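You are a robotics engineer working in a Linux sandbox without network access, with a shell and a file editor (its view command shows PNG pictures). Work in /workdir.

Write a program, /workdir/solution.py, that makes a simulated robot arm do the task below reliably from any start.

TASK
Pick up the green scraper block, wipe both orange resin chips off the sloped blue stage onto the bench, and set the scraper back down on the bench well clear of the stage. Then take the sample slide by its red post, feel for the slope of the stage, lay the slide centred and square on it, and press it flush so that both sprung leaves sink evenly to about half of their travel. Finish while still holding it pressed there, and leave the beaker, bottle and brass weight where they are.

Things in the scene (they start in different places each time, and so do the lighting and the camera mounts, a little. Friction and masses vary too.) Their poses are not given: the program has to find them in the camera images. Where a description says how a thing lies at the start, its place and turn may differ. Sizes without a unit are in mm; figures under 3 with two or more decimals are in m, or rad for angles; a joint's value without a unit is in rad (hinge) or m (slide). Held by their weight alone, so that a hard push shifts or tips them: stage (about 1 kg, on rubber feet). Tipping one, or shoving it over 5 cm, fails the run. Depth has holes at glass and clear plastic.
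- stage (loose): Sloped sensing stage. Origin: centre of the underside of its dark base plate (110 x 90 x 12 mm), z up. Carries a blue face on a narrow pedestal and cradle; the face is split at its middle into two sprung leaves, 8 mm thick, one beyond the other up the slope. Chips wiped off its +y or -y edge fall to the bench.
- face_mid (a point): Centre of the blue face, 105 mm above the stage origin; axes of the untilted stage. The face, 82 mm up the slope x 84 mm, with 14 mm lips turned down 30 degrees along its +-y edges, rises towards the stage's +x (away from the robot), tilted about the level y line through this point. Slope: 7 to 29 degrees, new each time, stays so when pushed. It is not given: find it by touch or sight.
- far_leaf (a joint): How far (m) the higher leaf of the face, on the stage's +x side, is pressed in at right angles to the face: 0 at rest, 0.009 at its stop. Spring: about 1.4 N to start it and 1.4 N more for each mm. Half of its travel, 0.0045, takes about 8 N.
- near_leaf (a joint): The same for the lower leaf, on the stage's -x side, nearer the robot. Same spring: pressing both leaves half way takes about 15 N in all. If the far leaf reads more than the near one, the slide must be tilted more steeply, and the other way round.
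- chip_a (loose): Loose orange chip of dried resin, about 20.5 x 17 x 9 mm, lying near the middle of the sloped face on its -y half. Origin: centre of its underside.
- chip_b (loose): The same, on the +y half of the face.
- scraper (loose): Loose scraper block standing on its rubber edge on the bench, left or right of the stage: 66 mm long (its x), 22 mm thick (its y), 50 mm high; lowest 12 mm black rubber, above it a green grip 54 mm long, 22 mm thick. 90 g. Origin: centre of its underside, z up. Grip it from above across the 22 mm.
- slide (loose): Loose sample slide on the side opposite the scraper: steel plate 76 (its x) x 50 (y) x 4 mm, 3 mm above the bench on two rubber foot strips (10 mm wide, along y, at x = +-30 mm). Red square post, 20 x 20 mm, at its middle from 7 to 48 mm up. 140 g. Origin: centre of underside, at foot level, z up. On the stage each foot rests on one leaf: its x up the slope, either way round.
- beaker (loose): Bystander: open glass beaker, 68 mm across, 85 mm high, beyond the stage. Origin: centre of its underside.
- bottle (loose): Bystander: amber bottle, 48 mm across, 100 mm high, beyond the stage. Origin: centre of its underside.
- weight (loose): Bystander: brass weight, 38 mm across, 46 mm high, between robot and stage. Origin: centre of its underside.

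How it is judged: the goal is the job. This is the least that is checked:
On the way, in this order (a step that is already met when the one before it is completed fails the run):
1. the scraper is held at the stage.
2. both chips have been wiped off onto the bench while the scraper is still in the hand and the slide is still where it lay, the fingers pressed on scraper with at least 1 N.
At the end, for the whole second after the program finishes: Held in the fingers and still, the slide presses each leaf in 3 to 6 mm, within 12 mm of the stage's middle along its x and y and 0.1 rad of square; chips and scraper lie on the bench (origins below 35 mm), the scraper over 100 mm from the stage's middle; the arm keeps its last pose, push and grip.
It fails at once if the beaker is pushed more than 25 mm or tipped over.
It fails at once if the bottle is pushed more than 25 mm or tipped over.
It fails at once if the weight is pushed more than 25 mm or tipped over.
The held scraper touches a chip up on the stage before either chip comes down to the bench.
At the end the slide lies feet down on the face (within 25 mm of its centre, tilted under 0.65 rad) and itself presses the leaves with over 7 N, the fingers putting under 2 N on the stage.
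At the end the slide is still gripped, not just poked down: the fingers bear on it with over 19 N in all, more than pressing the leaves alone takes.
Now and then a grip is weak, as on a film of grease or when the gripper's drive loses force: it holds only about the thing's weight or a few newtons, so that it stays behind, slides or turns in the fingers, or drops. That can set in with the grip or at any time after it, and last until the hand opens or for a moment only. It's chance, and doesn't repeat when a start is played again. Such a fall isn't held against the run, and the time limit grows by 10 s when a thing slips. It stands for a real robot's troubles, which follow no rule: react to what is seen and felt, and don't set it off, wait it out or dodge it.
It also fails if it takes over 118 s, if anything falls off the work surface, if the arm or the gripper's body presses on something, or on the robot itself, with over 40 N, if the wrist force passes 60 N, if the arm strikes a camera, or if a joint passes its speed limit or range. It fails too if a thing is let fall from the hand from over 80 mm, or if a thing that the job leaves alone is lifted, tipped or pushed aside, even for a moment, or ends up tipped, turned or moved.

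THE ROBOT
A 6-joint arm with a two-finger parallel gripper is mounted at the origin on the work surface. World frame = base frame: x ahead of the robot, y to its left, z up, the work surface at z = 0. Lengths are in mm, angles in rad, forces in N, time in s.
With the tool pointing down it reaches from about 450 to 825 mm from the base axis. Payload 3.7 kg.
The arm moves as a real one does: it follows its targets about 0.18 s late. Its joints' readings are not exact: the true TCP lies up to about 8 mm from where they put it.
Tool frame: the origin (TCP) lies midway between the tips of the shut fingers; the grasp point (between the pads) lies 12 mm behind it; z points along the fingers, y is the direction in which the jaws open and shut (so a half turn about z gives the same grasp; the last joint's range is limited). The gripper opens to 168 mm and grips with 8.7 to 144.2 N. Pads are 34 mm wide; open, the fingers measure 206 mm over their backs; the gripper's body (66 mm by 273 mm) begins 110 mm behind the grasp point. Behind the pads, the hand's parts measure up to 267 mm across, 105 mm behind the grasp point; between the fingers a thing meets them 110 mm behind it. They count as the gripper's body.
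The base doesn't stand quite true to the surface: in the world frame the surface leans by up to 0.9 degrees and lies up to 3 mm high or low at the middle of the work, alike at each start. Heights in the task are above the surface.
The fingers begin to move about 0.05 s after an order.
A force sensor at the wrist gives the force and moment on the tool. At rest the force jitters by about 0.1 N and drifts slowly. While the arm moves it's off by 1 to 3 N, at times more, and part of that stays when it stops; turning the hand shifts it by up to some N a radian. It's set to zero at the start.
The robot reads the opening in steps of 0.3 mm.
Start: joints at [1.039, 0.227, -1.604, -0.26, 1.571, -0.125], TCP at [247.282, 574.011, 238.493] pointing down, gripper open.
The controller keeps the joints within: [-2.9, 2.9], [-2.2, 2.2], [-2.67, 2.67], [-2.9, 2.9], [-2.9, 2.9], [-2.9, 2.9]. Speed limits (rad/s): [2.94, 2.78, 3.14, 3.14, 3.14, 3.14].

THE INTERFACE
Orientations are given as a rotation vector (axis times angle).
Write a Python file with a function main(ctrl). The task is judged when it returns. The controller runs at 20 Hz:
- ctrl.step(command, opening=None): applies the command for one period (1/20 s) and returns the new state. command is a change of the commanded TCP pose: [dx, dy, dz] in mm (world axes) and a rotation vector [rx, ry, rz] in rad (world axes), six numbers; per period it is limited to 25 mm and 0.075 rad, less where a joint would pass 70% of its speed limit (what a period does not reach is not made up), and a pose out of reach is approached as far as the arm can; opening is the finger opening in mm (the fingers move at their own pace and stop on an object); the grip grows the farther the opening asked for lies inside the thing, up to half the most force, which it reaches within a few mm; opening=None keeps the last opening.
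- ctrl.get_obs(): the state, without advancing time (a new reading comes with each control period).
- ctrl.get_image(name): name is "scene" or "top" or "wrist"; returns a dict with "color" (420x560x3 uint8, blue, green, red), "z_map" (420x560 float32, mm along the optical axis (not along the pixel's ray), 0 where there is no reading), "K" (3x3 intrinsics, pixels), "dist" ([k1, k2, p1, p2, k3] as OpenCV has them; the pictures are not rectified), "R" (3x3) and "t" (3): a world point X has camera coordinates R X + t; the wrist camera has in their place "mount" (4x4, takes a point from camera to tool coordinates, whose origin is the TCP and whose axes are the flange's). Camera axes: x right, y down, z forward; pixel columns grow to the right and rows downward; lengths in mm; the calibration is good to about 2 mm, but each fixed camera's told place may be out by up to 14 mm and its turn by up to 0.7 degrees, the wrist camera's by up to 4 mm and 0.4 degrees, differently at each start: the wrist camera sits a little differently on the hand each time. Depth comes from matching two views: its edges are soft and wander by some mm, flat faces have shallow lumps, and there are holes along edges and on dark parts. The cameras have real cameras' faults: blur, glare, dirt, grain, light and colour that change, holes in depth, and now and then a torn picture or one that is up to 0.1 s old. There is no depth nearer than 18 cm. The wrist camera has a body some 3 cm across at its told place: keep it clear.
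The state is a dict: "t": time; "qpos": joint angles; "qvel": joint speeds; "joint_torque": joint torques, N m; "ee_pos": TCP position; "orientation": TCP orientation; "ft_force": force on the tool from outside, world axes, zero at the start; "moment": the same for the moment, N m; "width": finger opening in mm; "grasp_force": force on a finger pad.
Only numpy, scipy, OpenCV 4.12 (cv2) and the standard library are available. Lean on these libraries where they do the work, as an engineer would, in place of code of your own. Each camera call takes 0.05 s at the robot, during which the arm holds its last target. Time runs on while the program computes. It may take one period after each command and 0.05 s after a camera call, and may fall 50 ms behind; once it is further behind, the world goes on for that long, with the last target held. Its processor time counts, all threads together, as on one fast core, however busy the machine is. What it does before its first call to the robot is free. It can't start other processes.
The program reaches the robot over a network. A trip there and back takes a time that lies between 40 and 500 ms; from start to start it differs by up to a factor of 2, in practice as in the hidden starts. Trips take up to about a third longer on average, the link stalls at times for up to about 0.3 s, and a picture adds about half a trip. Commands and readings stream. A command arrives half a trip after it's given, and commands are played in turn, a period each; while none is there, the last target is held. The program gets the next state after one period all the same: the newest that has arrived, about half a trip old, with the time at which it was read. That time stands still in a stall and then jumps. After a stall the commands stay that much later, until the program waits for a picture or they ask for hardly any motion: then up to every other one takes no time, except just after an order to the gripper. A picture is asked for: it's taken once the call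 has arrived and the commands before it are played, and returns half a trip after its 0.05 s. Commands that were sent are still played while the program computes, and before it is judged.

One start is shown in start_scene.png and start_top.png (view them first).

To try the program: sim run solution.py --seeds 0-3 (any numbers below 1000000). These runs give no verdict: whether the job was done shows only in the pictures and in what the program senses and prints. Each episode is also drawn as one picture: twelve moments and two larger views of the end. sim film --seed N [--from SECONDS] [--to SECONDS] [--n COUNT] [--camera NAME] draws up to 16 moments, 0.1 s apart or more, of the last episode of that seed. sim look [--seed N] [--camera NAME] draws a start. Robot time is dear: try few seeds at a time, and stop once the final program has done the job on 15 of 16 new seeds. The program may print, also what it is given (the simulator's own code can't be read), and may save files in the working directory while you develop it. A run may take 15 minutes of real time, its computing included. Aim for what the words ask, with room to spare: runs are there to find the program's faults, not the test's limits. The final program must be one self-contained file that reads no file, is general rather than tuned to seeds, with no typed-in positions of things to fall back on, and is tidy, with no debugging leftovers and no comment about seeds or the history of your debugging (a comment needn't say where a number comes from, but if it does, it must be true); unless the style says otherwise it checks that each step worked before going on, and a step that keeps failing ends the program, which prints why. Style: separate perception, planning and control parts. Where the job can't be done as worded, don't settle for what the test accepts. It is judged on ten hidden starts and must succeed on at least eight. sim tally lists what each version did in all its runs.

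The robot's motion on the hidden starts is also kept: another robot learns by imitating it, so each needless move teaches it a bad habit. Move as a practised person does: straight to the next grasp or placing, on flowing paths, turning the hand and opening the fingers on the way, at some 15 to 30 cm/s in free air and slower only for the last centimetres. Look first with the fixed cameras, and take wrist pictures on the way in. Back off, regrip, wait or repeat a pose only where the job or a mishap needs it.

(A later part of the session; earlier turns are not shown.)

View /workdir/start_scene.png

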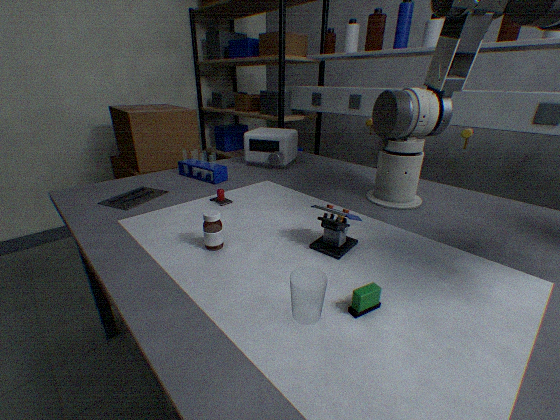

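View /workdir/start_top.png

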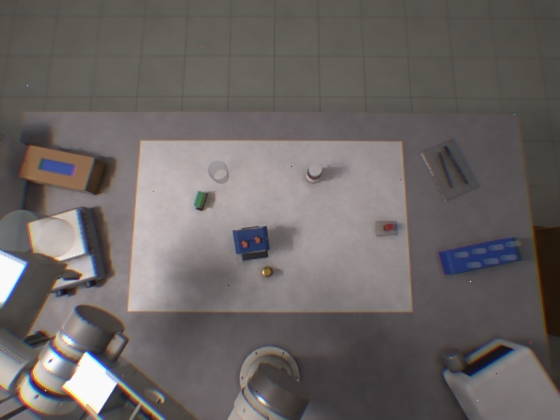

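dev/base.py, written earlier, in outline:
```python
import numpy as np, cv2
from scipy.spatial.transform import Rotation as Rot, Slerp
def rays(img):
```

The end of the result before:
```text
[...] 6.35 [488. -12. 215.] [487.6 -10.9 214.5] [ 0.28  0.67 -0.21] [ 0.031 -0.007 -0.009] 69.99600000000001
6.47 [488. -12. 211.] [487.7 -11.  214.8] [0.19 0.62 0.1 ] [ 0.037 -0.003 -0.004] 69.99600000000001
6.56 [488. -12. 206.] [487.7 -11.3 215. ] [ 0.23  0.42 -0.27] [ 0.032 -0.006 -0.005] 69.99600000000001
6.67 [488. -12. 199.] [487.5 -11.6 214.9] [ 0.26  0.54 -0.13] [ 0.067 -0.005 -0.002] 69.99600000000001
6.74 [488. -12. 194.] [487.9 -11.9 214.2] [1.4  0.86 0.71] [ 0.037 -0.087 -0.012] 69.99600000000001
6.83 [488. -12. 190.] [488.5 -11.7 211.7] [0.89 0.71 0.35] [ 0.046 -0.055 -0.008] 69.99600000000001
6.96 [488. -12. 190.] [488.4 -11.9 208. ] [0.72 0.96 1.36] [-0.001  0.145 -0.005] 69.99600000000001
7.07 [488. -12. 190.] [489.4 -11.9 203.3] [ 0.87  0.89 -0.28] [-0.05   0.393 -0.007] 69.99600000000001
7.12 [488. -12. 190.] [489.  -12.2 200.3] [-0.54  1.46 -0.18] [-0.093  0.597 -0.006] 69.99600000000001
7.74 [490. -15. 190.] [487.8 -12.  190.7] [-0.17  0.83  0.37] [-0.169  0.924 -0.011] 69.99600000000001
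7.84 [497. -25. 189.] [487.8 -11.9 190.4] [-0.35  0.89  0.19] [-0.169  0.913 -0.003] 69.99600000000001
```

```bash
cd /workdir; cat > dev/v2.py <<'E'
import pickle,glob,numpy as np,cv2
from scipy.spatial.transform import Rotation as Rot
from base import *
def plane(P,tol):
    k=np.ones(len(P),bool);A=np.c_[P[:,:2],np.ones(len(P))]
    for t in (4*tol,2*tol,tol,tol,tol):
        c=np.linalg.lstsq(A[k],P[k,2],rcond=None)[0];r=P[:,2]-A@c;k=abs(r)<t
    return c,r[k].std()
R1=[]
for f in sorted(glob.glob('data/p1_*')):
    d=pickle.load(open(f,'rb'));a=[]
    for tag,im,o,o0,p,R in sorted(d['ims'],key=lambda x:x[0]):
        M=np.array(im['mount']);z=im['z_map'];P=(rays(im)*z[...,None])@M[:3,:3].T+M[:3,3]
        W=P@Rot.from_rotvec(o['orientation']).as_matrix().T+o['ee_pos']
        k=(z>0)&(abs(W[...,2])<20)&(np.linalg.norm(W[...,:2]-d['c'][tag.strip('01')][:2],axis=2)<170)
        c,s=plane(W[k],2);h=W[...,2]-W[...,:2]@c[:2]-c[2]
        msg=f"{tag} table {np.degrees(c[:2]).round(2)} z {c@np.r_[p[:2],1]:.1f} sd {s:.2f}"
        if 'stage' in tag:
            col=im['color'].astype(float);m=((col[...,0]-col[...,2])>15)&(z>0)&(h>70)&(h<140)
            Q=W[m];ce=Q.mean(0);yaw=d['c']['stage'][2];ey=np.array([-np.sin(yaw),np.cos(yaw),0])
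            m=cv2.erode(cv2.morphologyEx(m.astype(np.uint8),cv2.MORPH_CLOSE,np.ones((3,3))),np.ones((7,7)))>0
            m&=(abs((W-ce)@ey)<36)&(z>0)
            c2,s2=plane(W[m],1.2);r=W[...,2]-W[...,:2]@c2[:2]-c2[2]
            ex=np.array([np.cos(yaw),np.sin(yaw)])
            msg+=f" face slope {np.degrees(np.arctan(c2[:2]@ex)):.2f} rel {np.degrees(np.arctan(c2[:2]@ex)-c[:2]@ex):.2f} roll {np.degrees(np.arctan(c2[:2]@ey[:2])):.2f} sd {s2:.2f} ce {ce.round(1)}"
            h=np.where(h>60,r,h)
        else:
            k=(z>0)&(abs(h-49)<5)&(np.linalg.norm(W[...,:2]-p[:2],axis=2)<50);msg+=f" top {np.median(h[k]):.2f}"
        print(msg)
        h=cv2.applyColorMap(np.clip(h*40+128,0,255).astype(np.uint8),cv2.COLORMAP_TURBO); h[z==0]=0
        a.append(h[40:360,80:480])
    R1.append(np.hstack(a))
cv2.imwrite('pics/a.png',np.vstack(R1))
d=pickle.load(open(sorted(glob.glob('data/p1_*'))[0],'rb'))
cv2.imwrite('pics/b.png',np.hstack([cv2.resize(x[1]['color'][110:290,190:350],None,fx=5,fy=5,interpolation=cv2.INTER_CUBIC) for x in d['ims'] if 'stage' in x[0]]))
E
python3 dev/v2.py
```

View /workdir/pics/a.png

View /workdir/pics/b.png

```text
scraper table [-0.4   0.86] z -9.5 sd 0.76 top 49.74
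slide table [-0.6   0.21] z -5.7 sd 0.75 top 47.43
stage0 table [-0.91  0.57] z -7.8 sd 0.85 face slope 25.15 rel 25.92 roll -0.00 sd 0.58 ce [515.7  -4.1  97.8]
stage1 table [-0.3   0.66] z -5.9 sd 0.83 face slope 25.36 rel 25.51 roll 0.05 sd 0.60 ce [ 5.194e+02 -1.000e-01  1.009e+02]
scraper table [0.11 0.77] z -8.0 sd 0.76 top 49.62
slide table [-0.71  0.56] z -7.0 sd 0.76 top 47.24
stage0 table [-0.64  0.62] z -8.7 sd 0.85 face slope 22.11 rel 22.63 roll 0.67 sd 0.58 ce [600.5  45.6  96.6]
stage1 table [-0.07  0.69] z -6.2 sd 0.83 face slope 22.38 rel 22.31 roll 0.63 sd 0.59 ce [604.6  54.4 100.6]
scraper table [-0.87  0.56] z -4.3 sd 0.74 top 49.42
slide table [-0.53  1.22] z -10.9 sd 0.77 top 47.45
stage0 table [-1.07  0.56] z -5.5 sd 0.84 face slope 12.18 rel 13.34 roll 0.51 sd 0.57 ce [551.8 124.3  98.4]
stage1 table [-0.63  0.31] z -5.5 sd 0.83 face slope 12.61 rel 13.29 roll 0.38 sd 0.59 ce [563.3 107.5  98.5]
scraper table [-0.77  0.68] z -3.2 sd 0.75 top 49.30
slide table [-0.46  0.9 ] z -5.3 sd 0.75 top 47.22
stage0 table [-1.23  0.83] z -4.7 sd 0.84 face slope 26.93 rel 28.21 roll 0.16 sd 0.58 ce [478.8  51.3 100.5]
stage1 table [-0.15  0.68] z -1.1 sd 0.83 face slope 27.90 rel 28.10 roll -0.00 sd 0.58 ce [485.   49.8 104.5]
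```

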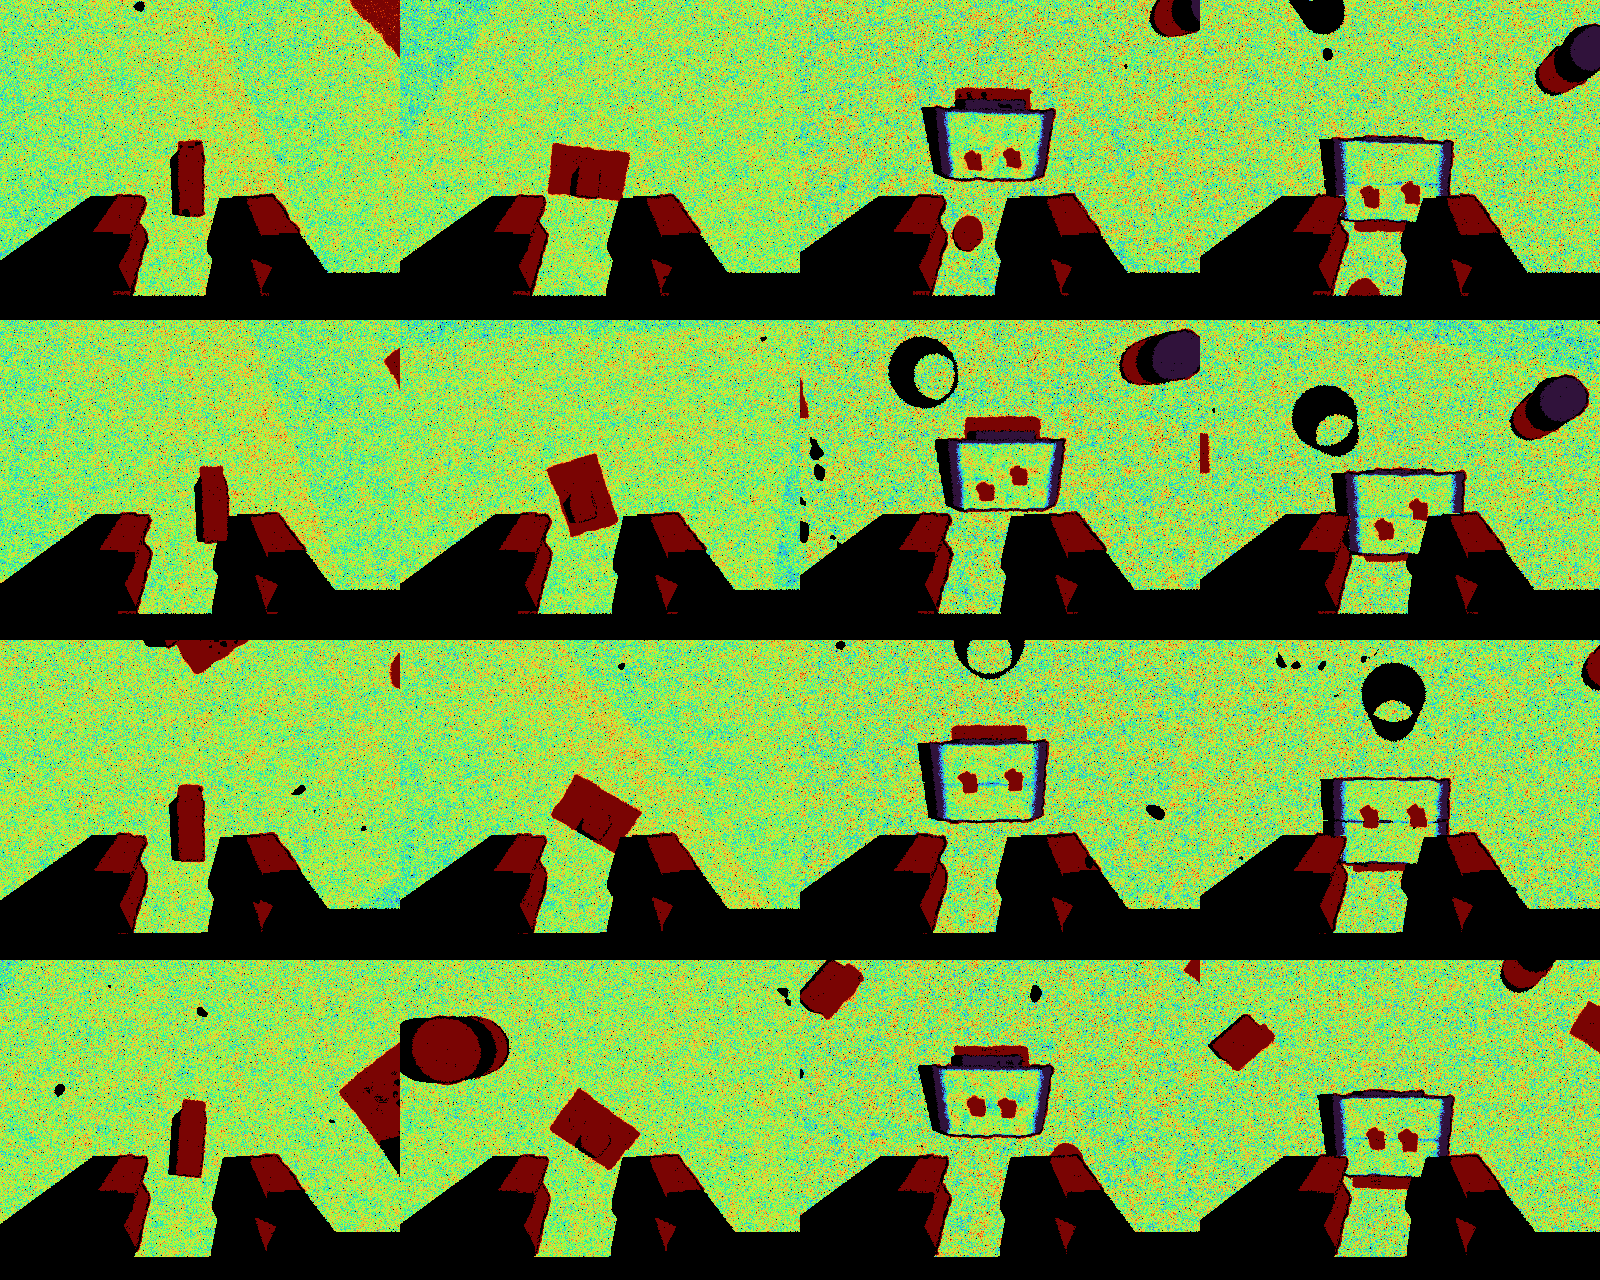

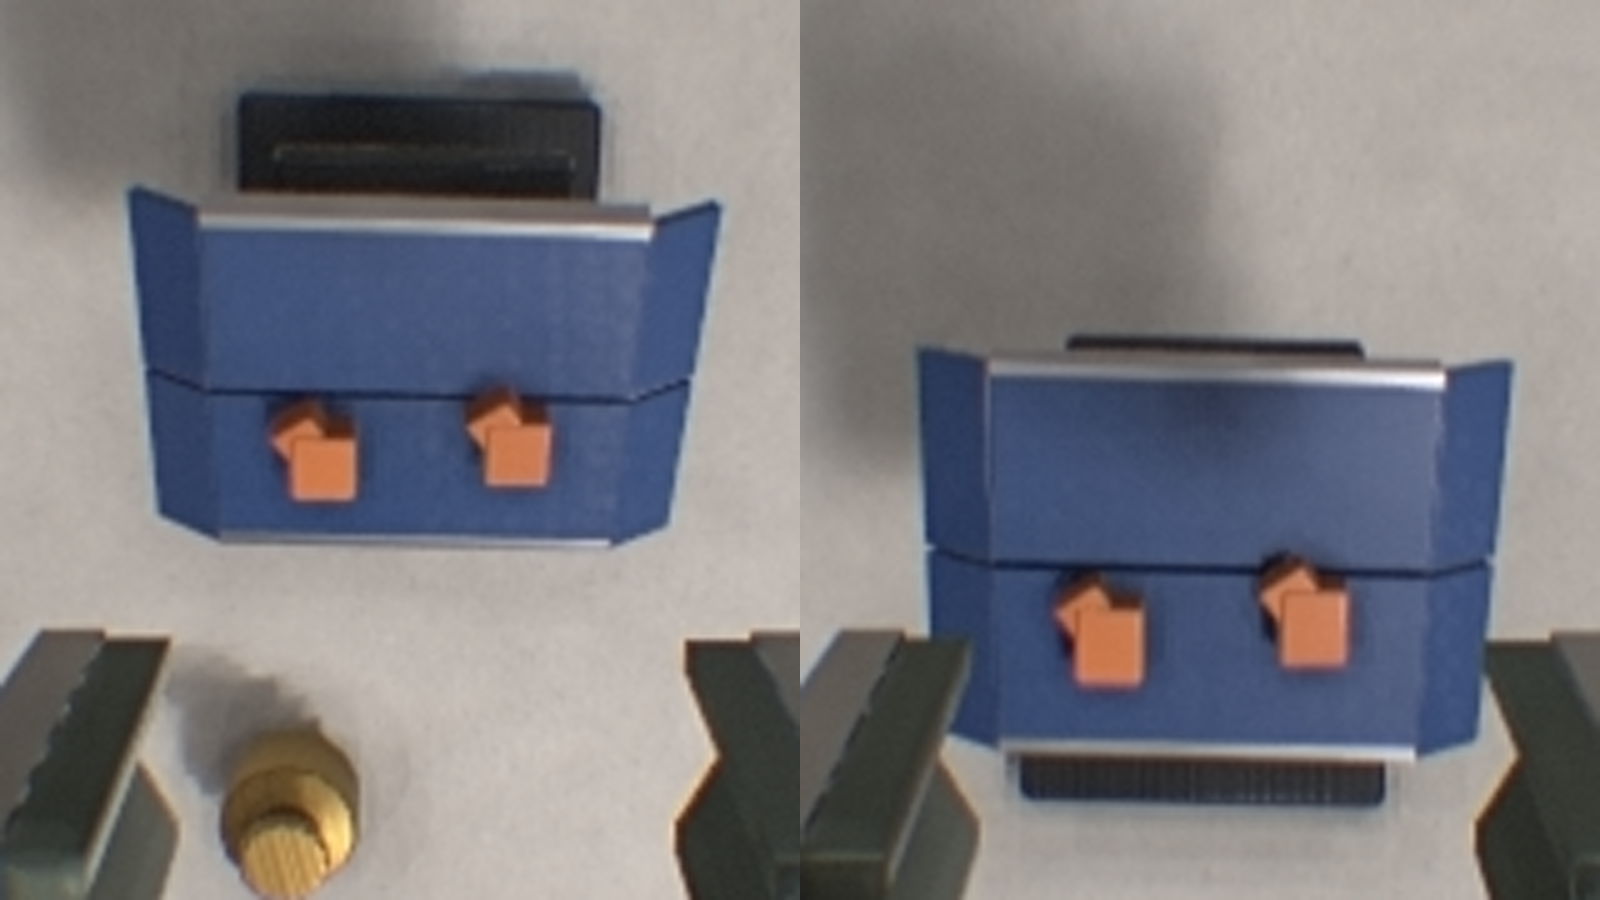

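```bash
cd /workdir; cat > dev/s1_perception.py <<'E'
"""Wipe two chips off a sloped stage with a scraper, then press a slide flush on it.

Parts: geometry and models, perception, planning, control, and the task that joins them.
Lengths are in mm, angles in rad, forces in N. Poses are 4x4 matrices in the world frame.
"""
from dataclasses import dataclass

import cv2
import numpy as np
from scipy.spatial import cKDTree
from scipy.spatial.transform import Rotation


class Mishap(Exception):
    """A step did not work; it may be tried again."""


class GripLost(Mishap):
    """The held thing slipped or fell, or the fingers no longer press on it."""


class Failure(Exception):
    """The job cannot be finished."""


# ---------------------------------------------------------------- geometry and models

def frame(x=0.0, y=0.0, z=0.0, yaw=0.0, pitch=0.0, roll=0.0):
    T = np.eye(4)
    T[:3, :3] = Rotation.from_euler("ZYX", [yaw, pitch, roll]).as_matrix()
    T[:3, 3] = x, y, z
    return T


def rigid(position, rotvec):
    T = frame(*position)
    T[:3, :3] = Rotation.from_rotvec(rotvec).as_matrix()
    return T


def upright(position, normal, yaw):
    """Pose with its z along `normal` and its x heading towards `yaw`."""
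    y = np.cross(normal, [np.cos(yaw), np.sin(yaw), 0.0])
    y /= np.linalg.norm(y)
    T = frame(*position)
    T[:3, :3] = np.column_stack([np.cross(y, normal), y, normal])
    return T


def shifted(T, offset):
    return frame(*offset) @ T


def local(T, points):
    return (points - T[:3, 3]) @ T[:3, :3]


def heading(T):
    return np.arctan2(T[1, 0], T[0, 0])


def angle_between(A, B):
    return Rotation.from_matrix(A[:3, :3].T @ B[:3, :3]).magnitude()


def wrap(angle, period=2 * np.pi):
    return (angle + period / 2) % period - period / 2


def box(half, *pose, **angles):
    return frame(*pose, **angles), np.array(half, float)


@dataclass(frozen=True)
class Model:
    """A thing in one resting posture: origin under its middle, z up, jaws closing along y."""
    name: str
    boxes: tuple
    height: float
    grip_width: float
    grip_height: float


SCRAPER = Model("scraper", (box((27, 11, 19), z=31), box((33, 11, 6), z=6)), 50, 22, 35)
SCRAPER_ON_SIDE = Model("scraper", (box((27, 25, 11), z=11),), 22, 50, 23)
SLIDE = Model("slide", (box((38, 25, 2), z=5), box((10, 10, 20.5), z=27.5)), 48, 20, 32)
POSTURES = {"scraper": (SCRAPER, SCRAPER_ON_SIDE), "slide": (SLIDE,)}
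PLATE_TOP = 7.0

FACE_HEIGHT = 105.0
FACE_HALF_X, FACE_HALF_Y, LIP_REACH = 41.0, 42.0, 54.0
FACE_BOXES = (box((FACE_HALF_X, FACE_HALF_Y, 4), z=-4),
              box((FACE_HALF_X, 7, 1), y=47.6, z=-4.4, roll=-np.pi / 6),
              box((FACE_HALF_X, 7, 1), y=-47.6, z=-4.4, roll=np.pi / 6))
SLOPE_RANGE = np.radians([7.0, 29.0])
LEAF_PRELOAD, LEAF_RATE, LEAF_HALF_TRAVEL = 1.4, 1.4, 4.5
FOOT_SPAN = 60.0
BEAKER_HEIGHT = 85.0
GRASP_POINT_DEPTH = 12.0
DOWN = frame(roll=np.pi)


# ---------------------------------------------------------------- perception

def fit_plane(points, tolerance):
    """Robust plane through points that lie roughly level: (a point on it, upward normal)."""
    if len(points) < 30:
        raise Mishap("too little depth to fit a plane")
    keep = np.ones(len(points), bool)
    for band in (6, 3, 2, 1, 1):
        centre = points[keep].mean(axis=0)
        normal = np.linalg.eigh(np.cov(points[keep].T))[1][:, 0]
        off = np.abs((points - centre) @ normal)
        keep = off < max(band * tolerance, np.median(off))
    return centre, normal * np.sign(normal[2])


def box_distance(points, boxes):
    """Signed distance of points from a union of boxes, and its gradient."""
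    best, gradient = np.full(len(points), np.inf), np.zeros_like(points)
    for T, half in boxes:
        q = local(T, points)
        excess = np.abs(q) - half
        outside = np.maximum(excess, 0)
        length = np.linalg.norm(outside, axis=1)
        direction = np.where(length[:, None] > 0, outside / (length[:, None] + 1e-9),
                             np.eye(3)[excess.argmax(axis=1)])
        distance = length + np.minimum(excess.max(axis=1), 0)
        nearer = distance < best
        best[nearer] = distance[nearer]
        gradient[nearer] = ((direction * np.sign(q)) @ T[:3, :3].T)[nearer]
    return best, gradient


def fit_boxes(points, boxes, T, free=range(6), scales=(10, 10, 6, 6, 4, 4, 3, 3, 2, 2, 2, 2)):
    """Robust registration of a box model to points: (pose, share of points lying on it)."""
    if len(points) < 60:
        raise Mishap("too little depth to fit a model")
    points, free = points[::1 + len(points) // 2000].astype(float), list(free)
    damping = np.diag([1.0, 1.0, 1.0, 400.0, 400.0, 400.0])[np.ix_(free, free)]
    for scale in scales:
        p = local(T, points)
        distance, normal = box_distance(p, boxes)
        J = np.hstack([normal, np.cross(p, normal)])[:, free]
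        weighted = J.T / (1 + (distance / scale) ** 2) ** 2
        step = np.zeros(6)
        step[free] = np.linalg.solve(weighted @ J + damping, weighted @ distance)
        T = T @ rigid(step[:3], step[3:])
    return T, np.mean(np.abs(box_distance(local(T, points), boxes)[0]) < 2.5)


def outline(points):
    """Smallest rectangle round points seen from above: (centre, heading of its long side)."""
    centre, size, degrees = cv2.minAreaRect(points[:, :2].astype(np.float32))
    return np.array(centre), wrap(np.radians(degrees) + (size[0] < size[1]) * np.pi / 2, np.pi)


def grown(mask, pixels):
    return cv2.dilate(mask.astype(np.uint8), np.ones((2 * pixels + 1,) * 2, np.uint8)) > 0


class View:
    """One picture: world points, heights above the bench and colour scores of its pixels."""
    _rays = {}

    def __init__(self, camera, image, tool=None):
        self.tool = tool
        self.K, self.dist = np.array(image["K"], float), np.array(image["dist"], float)
        if tool is None:
            self.camera = frame(*image["t"])
            self.camera[:3, :3] = image["R"]
            self.camera = np.linalg.inv(self.camera)
        else:
            self.camera = tool @ np.array(image["mount"])
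        depth = image["z_map"]
        if camera not in self._rays:
            pixels = np.indices(depth.shape, np.float32)[::-1].transpose(1, 2, 0)
            flat = cv2.undistortPoints(pixels.reshape(-1, 1, 2), self.K, self.dist)
            self._rays[camera] = np.dstack([flat.reshape(pixels.shape), np.ones_like(depth)])
        self.eye = self.camera[:3, 3].astype(np.float32)
        self.rays = cv2.transform(self._rays[camera], self.camera[:3, :3])
        self.points = self.eye + self.rays * depth[..., None]
        self.valid = depth > 0
        self._find_bench()
        self._score_colours(image["color"])

    def _find_bench(self):
        x, y, z = self.points.transpose(2, 0, 1)
        floor = self.valid & (np.abs(z) < 35) & self.in_work_area(x, y)
        if self.tool is not None:
            floor &= np.hypot(x - self.tool[0, 3], y - self.tool[1, 3]) < 230
        sample = self.points[floor][::11].astype(float)
        self.bench_point, self.bench_normal = fit_plane(sample, 5.0 if self.tool is None else 1.8)
        self.height = (self.points @ self.bench_normal.astype(np.float32)
                       - np.float32(self.bench_point @ self.bench_normal))
        self.floor = floor

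    def _score_colours(self, colour):
        self.colour = cv2.GaussianBlur(colour.astype(np.float32), (0, 0), 0.7)
        self.colour /= np.median(self.colour[self.floor][::11], axis=0)
        b, g, r = cv2.split(self.colour)
        total = b + g + r + 0.15
        self.score = {"stage": (b - r) / total,
                      "scraper": (g - np.maximum(b, r)) / total,
                      "slide": (r - g - 1.5 * np.maximum(g - b, 0)) / total,
                      "chip": (r - b) / total}

    @staticmethod
    def in_work_area(x, y):
        return (x > 250) & (x < 950) & (np.abs(y) < 520)

    def bench_z(self, xy):
        n, p = self.bench_normal, self.bench_point
        return p[2] - (np.asarray(xy)[:2] - p[:2]) @ n[:2] / n[2]

    def at_height(self, mask, height):
        """Where the rays of some pixels cross a level above the bench."""
        rays = self.rays[mask]
        drop = height - (self.eye - self.bench_point) @ self.bench_normal
        return self.eye + rays * (drop / (rays @ self.bench_normal))[:, None]

    def project(self, points):
        pixels = cv2.projectPoints(local(self.camera, points.reshape(-1, 3)), np.zeros(3),
                                   np.zeros(3), self.K, self.dist)[0]
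        return pixels.reshape(points.shape[:-1] + (2,)).astype(np.float32)

    def within(self, T, low, high):
        """Mask of the pixels whose points lie in a box given in the frame T."""
        p = cv2.transform(self.points, np.linalg.inv(T)[:3])
        return self.valid & (cv2.inRange(p, tuple(map(float, low)), tuple(map(float, high))) > 0)

    def fingers(self, width):
        """Mask of the pixels on or next to the fingers."""
        inner, outer = width / 2 - 6, width / 2 + 45
        return (self.within(self.tool, (-30, inner, -120), (26, outer, 6))
                | self.within(self.tool, (-30, -outer, -120), (26, -inner, 6)))


@dataclass
class Sighting:
    """Rough place of a thing: pose of its origin (for the stage, of the face's middle)."""
    pose: np.ndarray
    strength: float


def strongest_blob(view, name, allowed):
    """Mask and peak score of the patch that best shows the colour of the named thing."""
    score = view.score[name] * allowed
    peak = float(cv2.blur(score, (3, 3)).max())
    count, labels = cv2.connectedComponents((score > 0.4 * peak).astype(np.uint8))
    if count < 2:
        raise Mishap(f"the {name} is not in view")
    weight = np.bincount(labels.ravel(), (score ** 2).ravel())[1:]
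    blob = labels == 1 + weight.argmax()
    return grown(blob, 3) & (labels > 0), peak


def work_area_pixels(view, level):
    """Pixels that look at the work area, judged at a height above the bench."""
    downward = view.rays[..., 2] < -0.05
    mask = np.zeros_like(downward)
    mask[downward] = view.in_work_area(*view.at_height(downward, level)[:, :2].T)
    return mask


def spot_stage(view):
    raised = view.valid & (view.height > 70) & (view.height < 140)
    blob, peak = strongest_blob(view, "stage", raised & work_area_pixels(view, FACE_HEIGHT))
    points = view.points[blob].astype(float)
    centre, normal = fit_plane(points, 4.0)
    xy, across = outline(points)
    yaw = wrap(across + np.pi / 2, np.pi)
    slope = np.arcsin(-normal[:2] @ [np.cos(yaw), np.sin(yaw)])
    return Sighting(frame(*xy, FACE_HEIGHT, yaw, -np.clip(slope, *SLOPE_RANGE)), peak)


def plate_heading(view, xy):
    """Heading of the slide's plate: the turn of its outline that best follows picture edges."""
    along = np.linspace(-0.8, 0.8, 7)
    rim = np.array([(38 * s, 25 * t, 3 * s, 0) for s in (-1, 1) for t in along]
                   + [(38 * t, 25 * s, 0, 3 * s) for s in (-1, 1) for t in along])
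    yaws = np.radians(np.arange(-90, 90, 5))
    turn = np.exp(1j * yaws)[:, None, None]
    shift = np.array([complex(a, b) for a in (-5, 0, 5) for b in (-5, 0, 5)])[:, None]
    samples = []
    for side in (-1, 1):
        edge = rim[:, :2] + side * rim[:, 2:]
        p = complex(*xy) + shift + turn * (edge[:, 0] + 1j * edge[:, 1])
        points = np.stack([p.real, p.imag, np.full(p.shape, view.bench_z(xy) + 5)], axis=-1)
        pixels = view.project(points).reshape(-1, len(rim), 2)
        samples.append(cv2.remap(view.colour, pixels, None, cv2.INTER_LINEAR))
    contrast = np.sqrt(np.abs(samples[0] - samples[1]).sum(axis=2)).sum(axis=1)
    return yaws[contrast.argmax() // len(shift)]


def spot_thing(view, name):
    """Rough place of the scraper or the slide on the bench."""
    tall = view.valid & (view.height > 75)
    low = ~view.valid | ((view.height > 8) & (view.height < 65))
    allowed = low & ~grown(tall, 4) & work_area_pixels(view, 40)
    blob, peak = strongest_blob(view, name, allowed)
    measured = view.height[blob & view.valid]
    level = np.median(measured) if view.tool is not None and len(measured) else 38
    points = view.at_height(blob, level)
    xy, yaw = outline(points)
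    if name == "slide":
        yaw = plate_heading(view, xy)
    return Sighting(frame(*xy, 0, yaw), peak)


def spot_obstacles(view):
    """(x, y, height) of whatever stands in the work area; large holes count as glass."""
    solid = view.valid & (view.height > 18) & (view.height < 160)
    solid = cv2.morphologyEx(solid.astype(np.uint8), cv2.MORPH_OPEN, np.ones((3, 3))) > 0
    holes = (~view.valid & work_area_pixels(view, 0)).astype(np.uint8)
    holes = cv2.morphologyEx(holes, cv2.MORPH_OPEN, np.ones((3, 3)))
    _, labels, stats, _ = cv2.connectedComponentsWithStats(holes)
    glass = view.at_height((holes > 0) & (stats[labels, cv2.CC_STAT_AREA] > 170), BEAKER_HEIGHT / 2)
    glass[:, 2] = BEAKER_HEIGHT
    found = np.vstack([np.column_stack([view.points[solid][:, :2], view.height[solid]]), glass])
    return found[view.in_work_area(found[:, 0], found[:, 1])][::3].astype(float)


def measure_resting(view, name, near, width, support=None):
    """Model and pose of a thing lying on the bench or, if given, on the face `support`."""
    if support is None:
        support = upright((*near[:2], view.bench_z(near)), view.bench_normal, 0.0)
    above = view.within(support, (-110, -110, 3.5), (110, 110, 62)) & ~view.fingers(width)
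    coloured, _ = strongest_blob(view, name, above)
    coloured = local(support, view.points[coloured])
    top = np.percentile(coloured[:, 2], 85)
    model = min(POSTURES[name], key=lambda m: abs(m.height - top))
    if abs(model.height - top) > 7:
        raise Mishap(f"the {name} lies in a way that cannot be gripped")
    xy, _ = outline(coloured[coloured[:, 2] > top - 4])
    centre = support @ frame(*xy)
    body = cv2.morphologyEx((above & view.within(centre, (-52, -52, 0), (52, 52, 62)))
                            .astype(np.uint8), cv2.MORPH_OPEN, np.ones((3, 3)))
    labels = cv2.connectedComponents(body)[1]
    own = np.bincount(labels[(body > 0) & view.within(centre, (-20, -20, 0), (20, 20, 62))],
                      minlength=2) > 40
    points = view.points[own[labels]]
    if len(points) < 200:
        raise Mishap(f"the {name} is not in view")
    _, yaw = outline(coloured if model is SCRAPER_ON_SIDE else local(support, points))
    pose, share = fit_boxes(points, model.boxes, centre @ frame(yaw=yaw), free=(0, 1, 2, 5))
    if share < 0.7:
        raise Mishap(f"what is seen does not match the {name}")
    return model, pose


def measure_held(view, model, expected):
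    """Pose of the held thing in the tool frame."""
    coloured = view.score[model.name] > 0.06
    region = view.within(view.tool @ expected, (-52, -34, -16), (52, 34, model.height + 14))
    region &= ~grown(view.score["stage"] > 0.1, 2)
    points = view.points[region & (coloured | ~view.fingers(model.grip_width))]
    if len(points) < 300:
        raise GripLost(f"the {model.name} is not seen in the fingers")
    pose, share = fit_boxes(points, model.boxes, view.tool @ expected)
    if share < 0.6:
        raise GripLost(f"the {model.name} has turned in the fingers")
    return np.linalg.inv(view.tool) @ pose


def level_on(T, points, level=0.0):
    """T, tilted and raised so that its plane z = level passes through the points."""
    centre, normal = fit_plane(points.astype(float), 1.3)
    origin = T[:3, 3] + normal * ((centre - T[:3, 3]) @ normal - level)
    return upright(origin, normal, heading(T))


def measure_face(view, guess, hand):
    """Pose of the middle of the stage's face, x up the slope; `hand` masks what is held."""
    region = view.within(guess, (-80, -90, -35), (80, 90, 30)) & ~hand
    blue, _ = strongest_blob(view, "stage", region)
    chips = grown(view.score["chip"] > 0.1, 4)
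    points = view.points[blue].astype(float)
    flat = local(guess, points)
    middle = (np.percentile(flat, 1, axis=0) + np.percentile(flat, 99, axis=0)) / 2
    face = level_on(guess @ frame(*middle), points)
    for _ in range(2):
        near = view.within(face, (-50, -62, -12), (50, 62, 5)) & ~hand & ~chips
        face, share = fit_boxes(view.points[near], FACE_BOXES, face, scales=(5, 3, 3, 2, 2, 2))
    inner = view.within(face, (-35, -37, -3), (35, 37, 3)) & ~hand & ~chips
    if share < 0.75 or inner.sum() < 1200:
        raise Mishap("what is seen does not match the stage")
    face = level_on(face, view.points[inner])
    top = view.within(face, (-50, -37, -2), (50, 37, 2)) & ~hand
    low, high = np.percentile(local(face, view.points[top])[:, 0], [0.7, 99.3])
    if abs(high - low - 2 * FACE_HALF_X) < 7:
        face = face @ frame(x=(low + high) / 2)
    return face


def chips_on_stage(view, face):
    """Points of chips that are still up on the stage, in the face's frame."""
    up = view.within(face, (-55, -70, -45), (55, 70, 22)) & (view.height > 40)
    orange = (up & (view.score["chip"] > 0.12)).astype(np.uint8)
    return local(face, view.points[cv2.morphologyEx(orange, cv2.MORPH_OPEN, np.ones((4, 4))) > 0])

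E
cat > dev/t1.py <<'E'
import pickle,glob,time,numpy as np,cv2
from s1_perception import *
np.set_printoptions(precision=2,suppress=True,linewidth=200)
def pv(T): return np.r_[T[:3,3].round(1),np.degrees(Rotation.from_matrix(T[:3,:3]).as_euler('ZYX'))]
def draw(img,v,T,boxes,col=(0,255,255),k=3):
    for B,h in boxes:
        c=np.array([[a,b,d] for a in(-1,1) for b in(-1,1) for d in(-1,1)])*h
        M=T@B;p=(v.project(c@M[:3,:3].T+M[:3,3])+.5)*k
        for i in range(8):
            for j in (1,2,4):
                if not i&j: cv2.line(img,tuple(p[i].astype(int)),tuple(p[i|j].astype(int)),col,1)
if __name__=='__main__':
  rows=[]
  for f in sorted(glob.glob('data/p[01]_*')):
    d=pickle.load(open(f,'rb'));S={}
    for cam in('scene','top'):
        t=time.process_time();v=View(cam,d[cam]);S={'stage':spot_stage(v),**{n:spot_thing(v,n) for n in('scraper','slide')}};ob=spot_obstacles(v)
        print(cam,[(pv(s.pose)[[0,1,3,4]].round().tolist(),round(s.strength,2)) for s in S.values()],len(ob),round(time.process_time()-t,3))
    a=[]
    for tag,im,o,*_ in sorted(d.get('ims',[]),key=lambda x:x[0]):
        t=time.process_time();v=View('wrist',im,rigid(o['ee_pos'],o['orientation']));t1=time.process_time()
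        img=cv2.resize(im['color'],None,fx=3,fy=3,interpolation=cv2.INTER_CUBIC)
        if 'stage' in tag: T=measure_face(v,S['stage'].pose,v.fingers(70));B=FACE_BOXES;x=(len(chips_on_stage(v,T)),(T[:3,3]-v.bench_point)@v.bench_normal)
        else: m,T=measure_resting(v,tag,S[tag].pose[:3,3],70);B=m.boxes;x=T[2,3]-v.bench_z(T[:3,3])
        print('   ',tag,pv(T),x,round(t1-t,3),round(time.process_time()-t1,3));draw(img,v,T,B)
        c=(v.project(T[:3,3][None])[0]*3).astype(int);a.append(img[c[1]-160:c[1]+160,c[0]-200:c[0]+200])
    if a: rows.append(np.hstack(a))
  cv2.imwrite('pics/a.png',np.vstack(rows))
E
OMP_NUM_THREADS=1 python3 dev/t1.py
```

View /workdir/pics/a.png

```text
scene [([624.0, 70.0, -62.0, -7.0], 0.26), ([490.0, 158.0, 28.0, 0.0], 0.16), ([594.0, -280.0, -15.0, 0.0], 0.35)] 1398 0.128
top [([621.0, 87.0, 20.0, -13.0], 0.23), ([465.0, 172.0, 26.0, 0.0], 0.1), ([564.0, -283.0, -5.0, 0.0], 0.27)] 435 0.125
scene [([542.0, 78.0, 77.0, -7.0], 0.25), ([593.0, 324.0, 26.0, 0.0], 0.14), ([510.0, -303.0, -30.0, 0.0], 0.38)] 1335 0.083
top [([562.0, 64.0, -15.0, -19.0], 0.25), ([602.0, 310.0, -50.0, 0.0], 0.1), ([513.0, -330.0, 0.0, 0.0], 0.29)] 478 0.09
scene [([476.0, 45.0, -87.0, -7.0], 0.22), ([560.0, -345.0, 58.0, 0.0], 0.19), ([585.0, 326.0, -50.0, 0.0], 0.26)] 1292 0.081
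top [([493.0, 28.0, 5.0, -11.0], 0.1), ([543.0, -372.0, -45.0, 0.0], 0.12), ([570.0, 303.0, -50.0, 0.0], 0.1)] 520 0.081
scene [([632.0, -101.0, -22.0, -24.0], 0.25), ([412.0, -231.0, 47.0, 0.0], 0.18), ([487.0, 283.0, -55.0, 0.0], 0.33)] 1180 0.08
top [([662.0, -92.0, -20.0, -23.0], 0.21), ([412.0, -241.0, -48.0, 0.0], 0.12), ([607.0, -74.0, 70.0, 0.0], 0.05)] 455 0.084
scene [([533.0, -87.0, -24.0, -20.0], 0.12), ([491.0, -348.0, 58.0, 0.0], 0.16), ([552.0, 260.0, -40.0, 0.0], 0.25)] 1154 0.066
top [([536.0, -77.0, -19.0, -18.0], 0.15), ([470.0, -360.0, -85.0, 0.0], 0.09), ([534.0, 252.0, -40.0, 0.0], 0.3)] 474 0.084
scene [([636.0, -36.0, -10.0, -8.0], 0.3), ([457.0, 329.0, 16.0, 0.0], 0.27), ([555.0, -279.0, -70.0, 0.0], 0.45)] 1252 0.083
top [([641.0, -35.0, -9.0, -8.0], 0.22), ([444.0, 327.0, 23.0, 0.0], 0.09), ([532.0, -292.0, 15.0, 0.0], 0.27)] 539 0.092
scene [([508.0, 36.0, -69.0, -26.0], 0.12), ([591.0, -406.0, 60.0, 0.0], 0.2), ([507.0, 333.0, -55.0, 0.0], 0.47)] 1043 0.08
top [([518.0, -12.0, 12.0, -25.0], 0.21), ([580.0, -412.0, -25.0, 0.0], 0.15), ([485.0, 320.0, -55.0, 0.0], 0.34)] 461 0.105
    scraper [ 580.   -402.     -9.6   -25.71    0.71    0.55] -0.1983326806435386 0.045 0.039
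    slide [478.8  328.4   -6.1  -56.67   0.48  -0.39] -0.5169585521492044 0.025 0.029
    stage0 [508.8   -2.8   97.4   10.74 -25.     0.84] (447, np.float64(105.43691355598594)) 0.023 0.05
    stage1 [512.3   -1.6   99.4   10.26 -25.36   1.15] (520, np.float64(105.31119893305947)) 0.021 0.047
scene [([573.0, 86.0, -79.0, -21.0], 0.26), ([365.0, -376.0, 51.0, 0.0], 0.24), ([626.0, 344.0, -75.0, 0.0], 0.47)] 1173 0.086
top [([620.0, 53.0, 10.0, -25.0], 0.23), ([370.0, -386.0, -25.0, 0.0], 0.14), ([635.0, 340.0, -75.0, 0.0], 0.21)] 1610 0.097
    scraper [ 355.8  -394.5    -8.4   -21.93    0.17    0.69] -0.29197949584147054 0.023 0.034
    slide [619.7  336.3   -7.5  -75.54   0.69  -0.57] -0.5906142250266004 0.025 0.03
    stage0 [597.    45.3   96.9   10.66 -22.14   0.64] (448, np.float64(105.7568031964098)) 0.023 0.043
    stage1 [599.4   46.6   99.     9.6  -22.34   1.1 ] (492, np.float64(105.34000244692034)) 0.021 0.046
scene [([538.0, 129.0, -1.0, -12.0], 0.31), ([419.0, 285.0, 19.0, 0.0], 0.22), ([532.0, -374.0, -80.0, 0.0], 0.51)] 1371 0.062
top [([553.0, 124.0, -12.0, -14.0], 0.21), ([411.0, 267.0, -42.0, 0.0], 0.15), ([525.0, -408.0, 15.0, 0.0], 0.31)] 497 0.07
    scraper [410.5  275.4   -4.7  -42.67   1.03  -0.18] -0.5149576681400614 0.019 0.024
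    slide [ 522.6  -403.1   -11.2    18.01    0.15    1.25] -0.39117235249094584 0.017 0.024
    stage0 [549.9  124.2   99.2  -10.59 -12.11   0.48] (517, np.float64(105.18779295750856)) 0.016 0.038
    stage1 [550.8  123.2   99.3  -11.86 -12.61   0.47] (519, np.float64(104.98255499494746)) 0.015 0.036
scene [([488.0, 92.0, -67.0, -29.0], 0.16), ([628.0, 226.0, 33.0, 0.0], 0.15), ([724.0, -65.0, -90.0, 0.0], 0.07)] 1149 0.091
top [([481.0, 49.0, -5.0, -28.0], 0.21), ([607.0, 216.0, -46.0, 0.0], 0.15), ([599.0, -236.0, 20.0, 0.0], 0.28)] 506 0.111
    scraper [609.5  219.2   -3.8  -51.76   1.02  -0.19] -0.6563989455283457 0.027 0.032
    slide [ 600.7  -233.7    -5.9    52.06   -0.42    0.92] -0.5979173055338753 0.027 0.032
    stage0 [474.8   51.4   99.6   -5.04 -26.9    0.63] (161, np.float64(104.82272038738925)) 0.023 0.047
    stage1 [479.4   50.7  103.7   -5.03 -27.9    0.48] (444, np.float64(104.86949756934638)) 0.021 0.048
```

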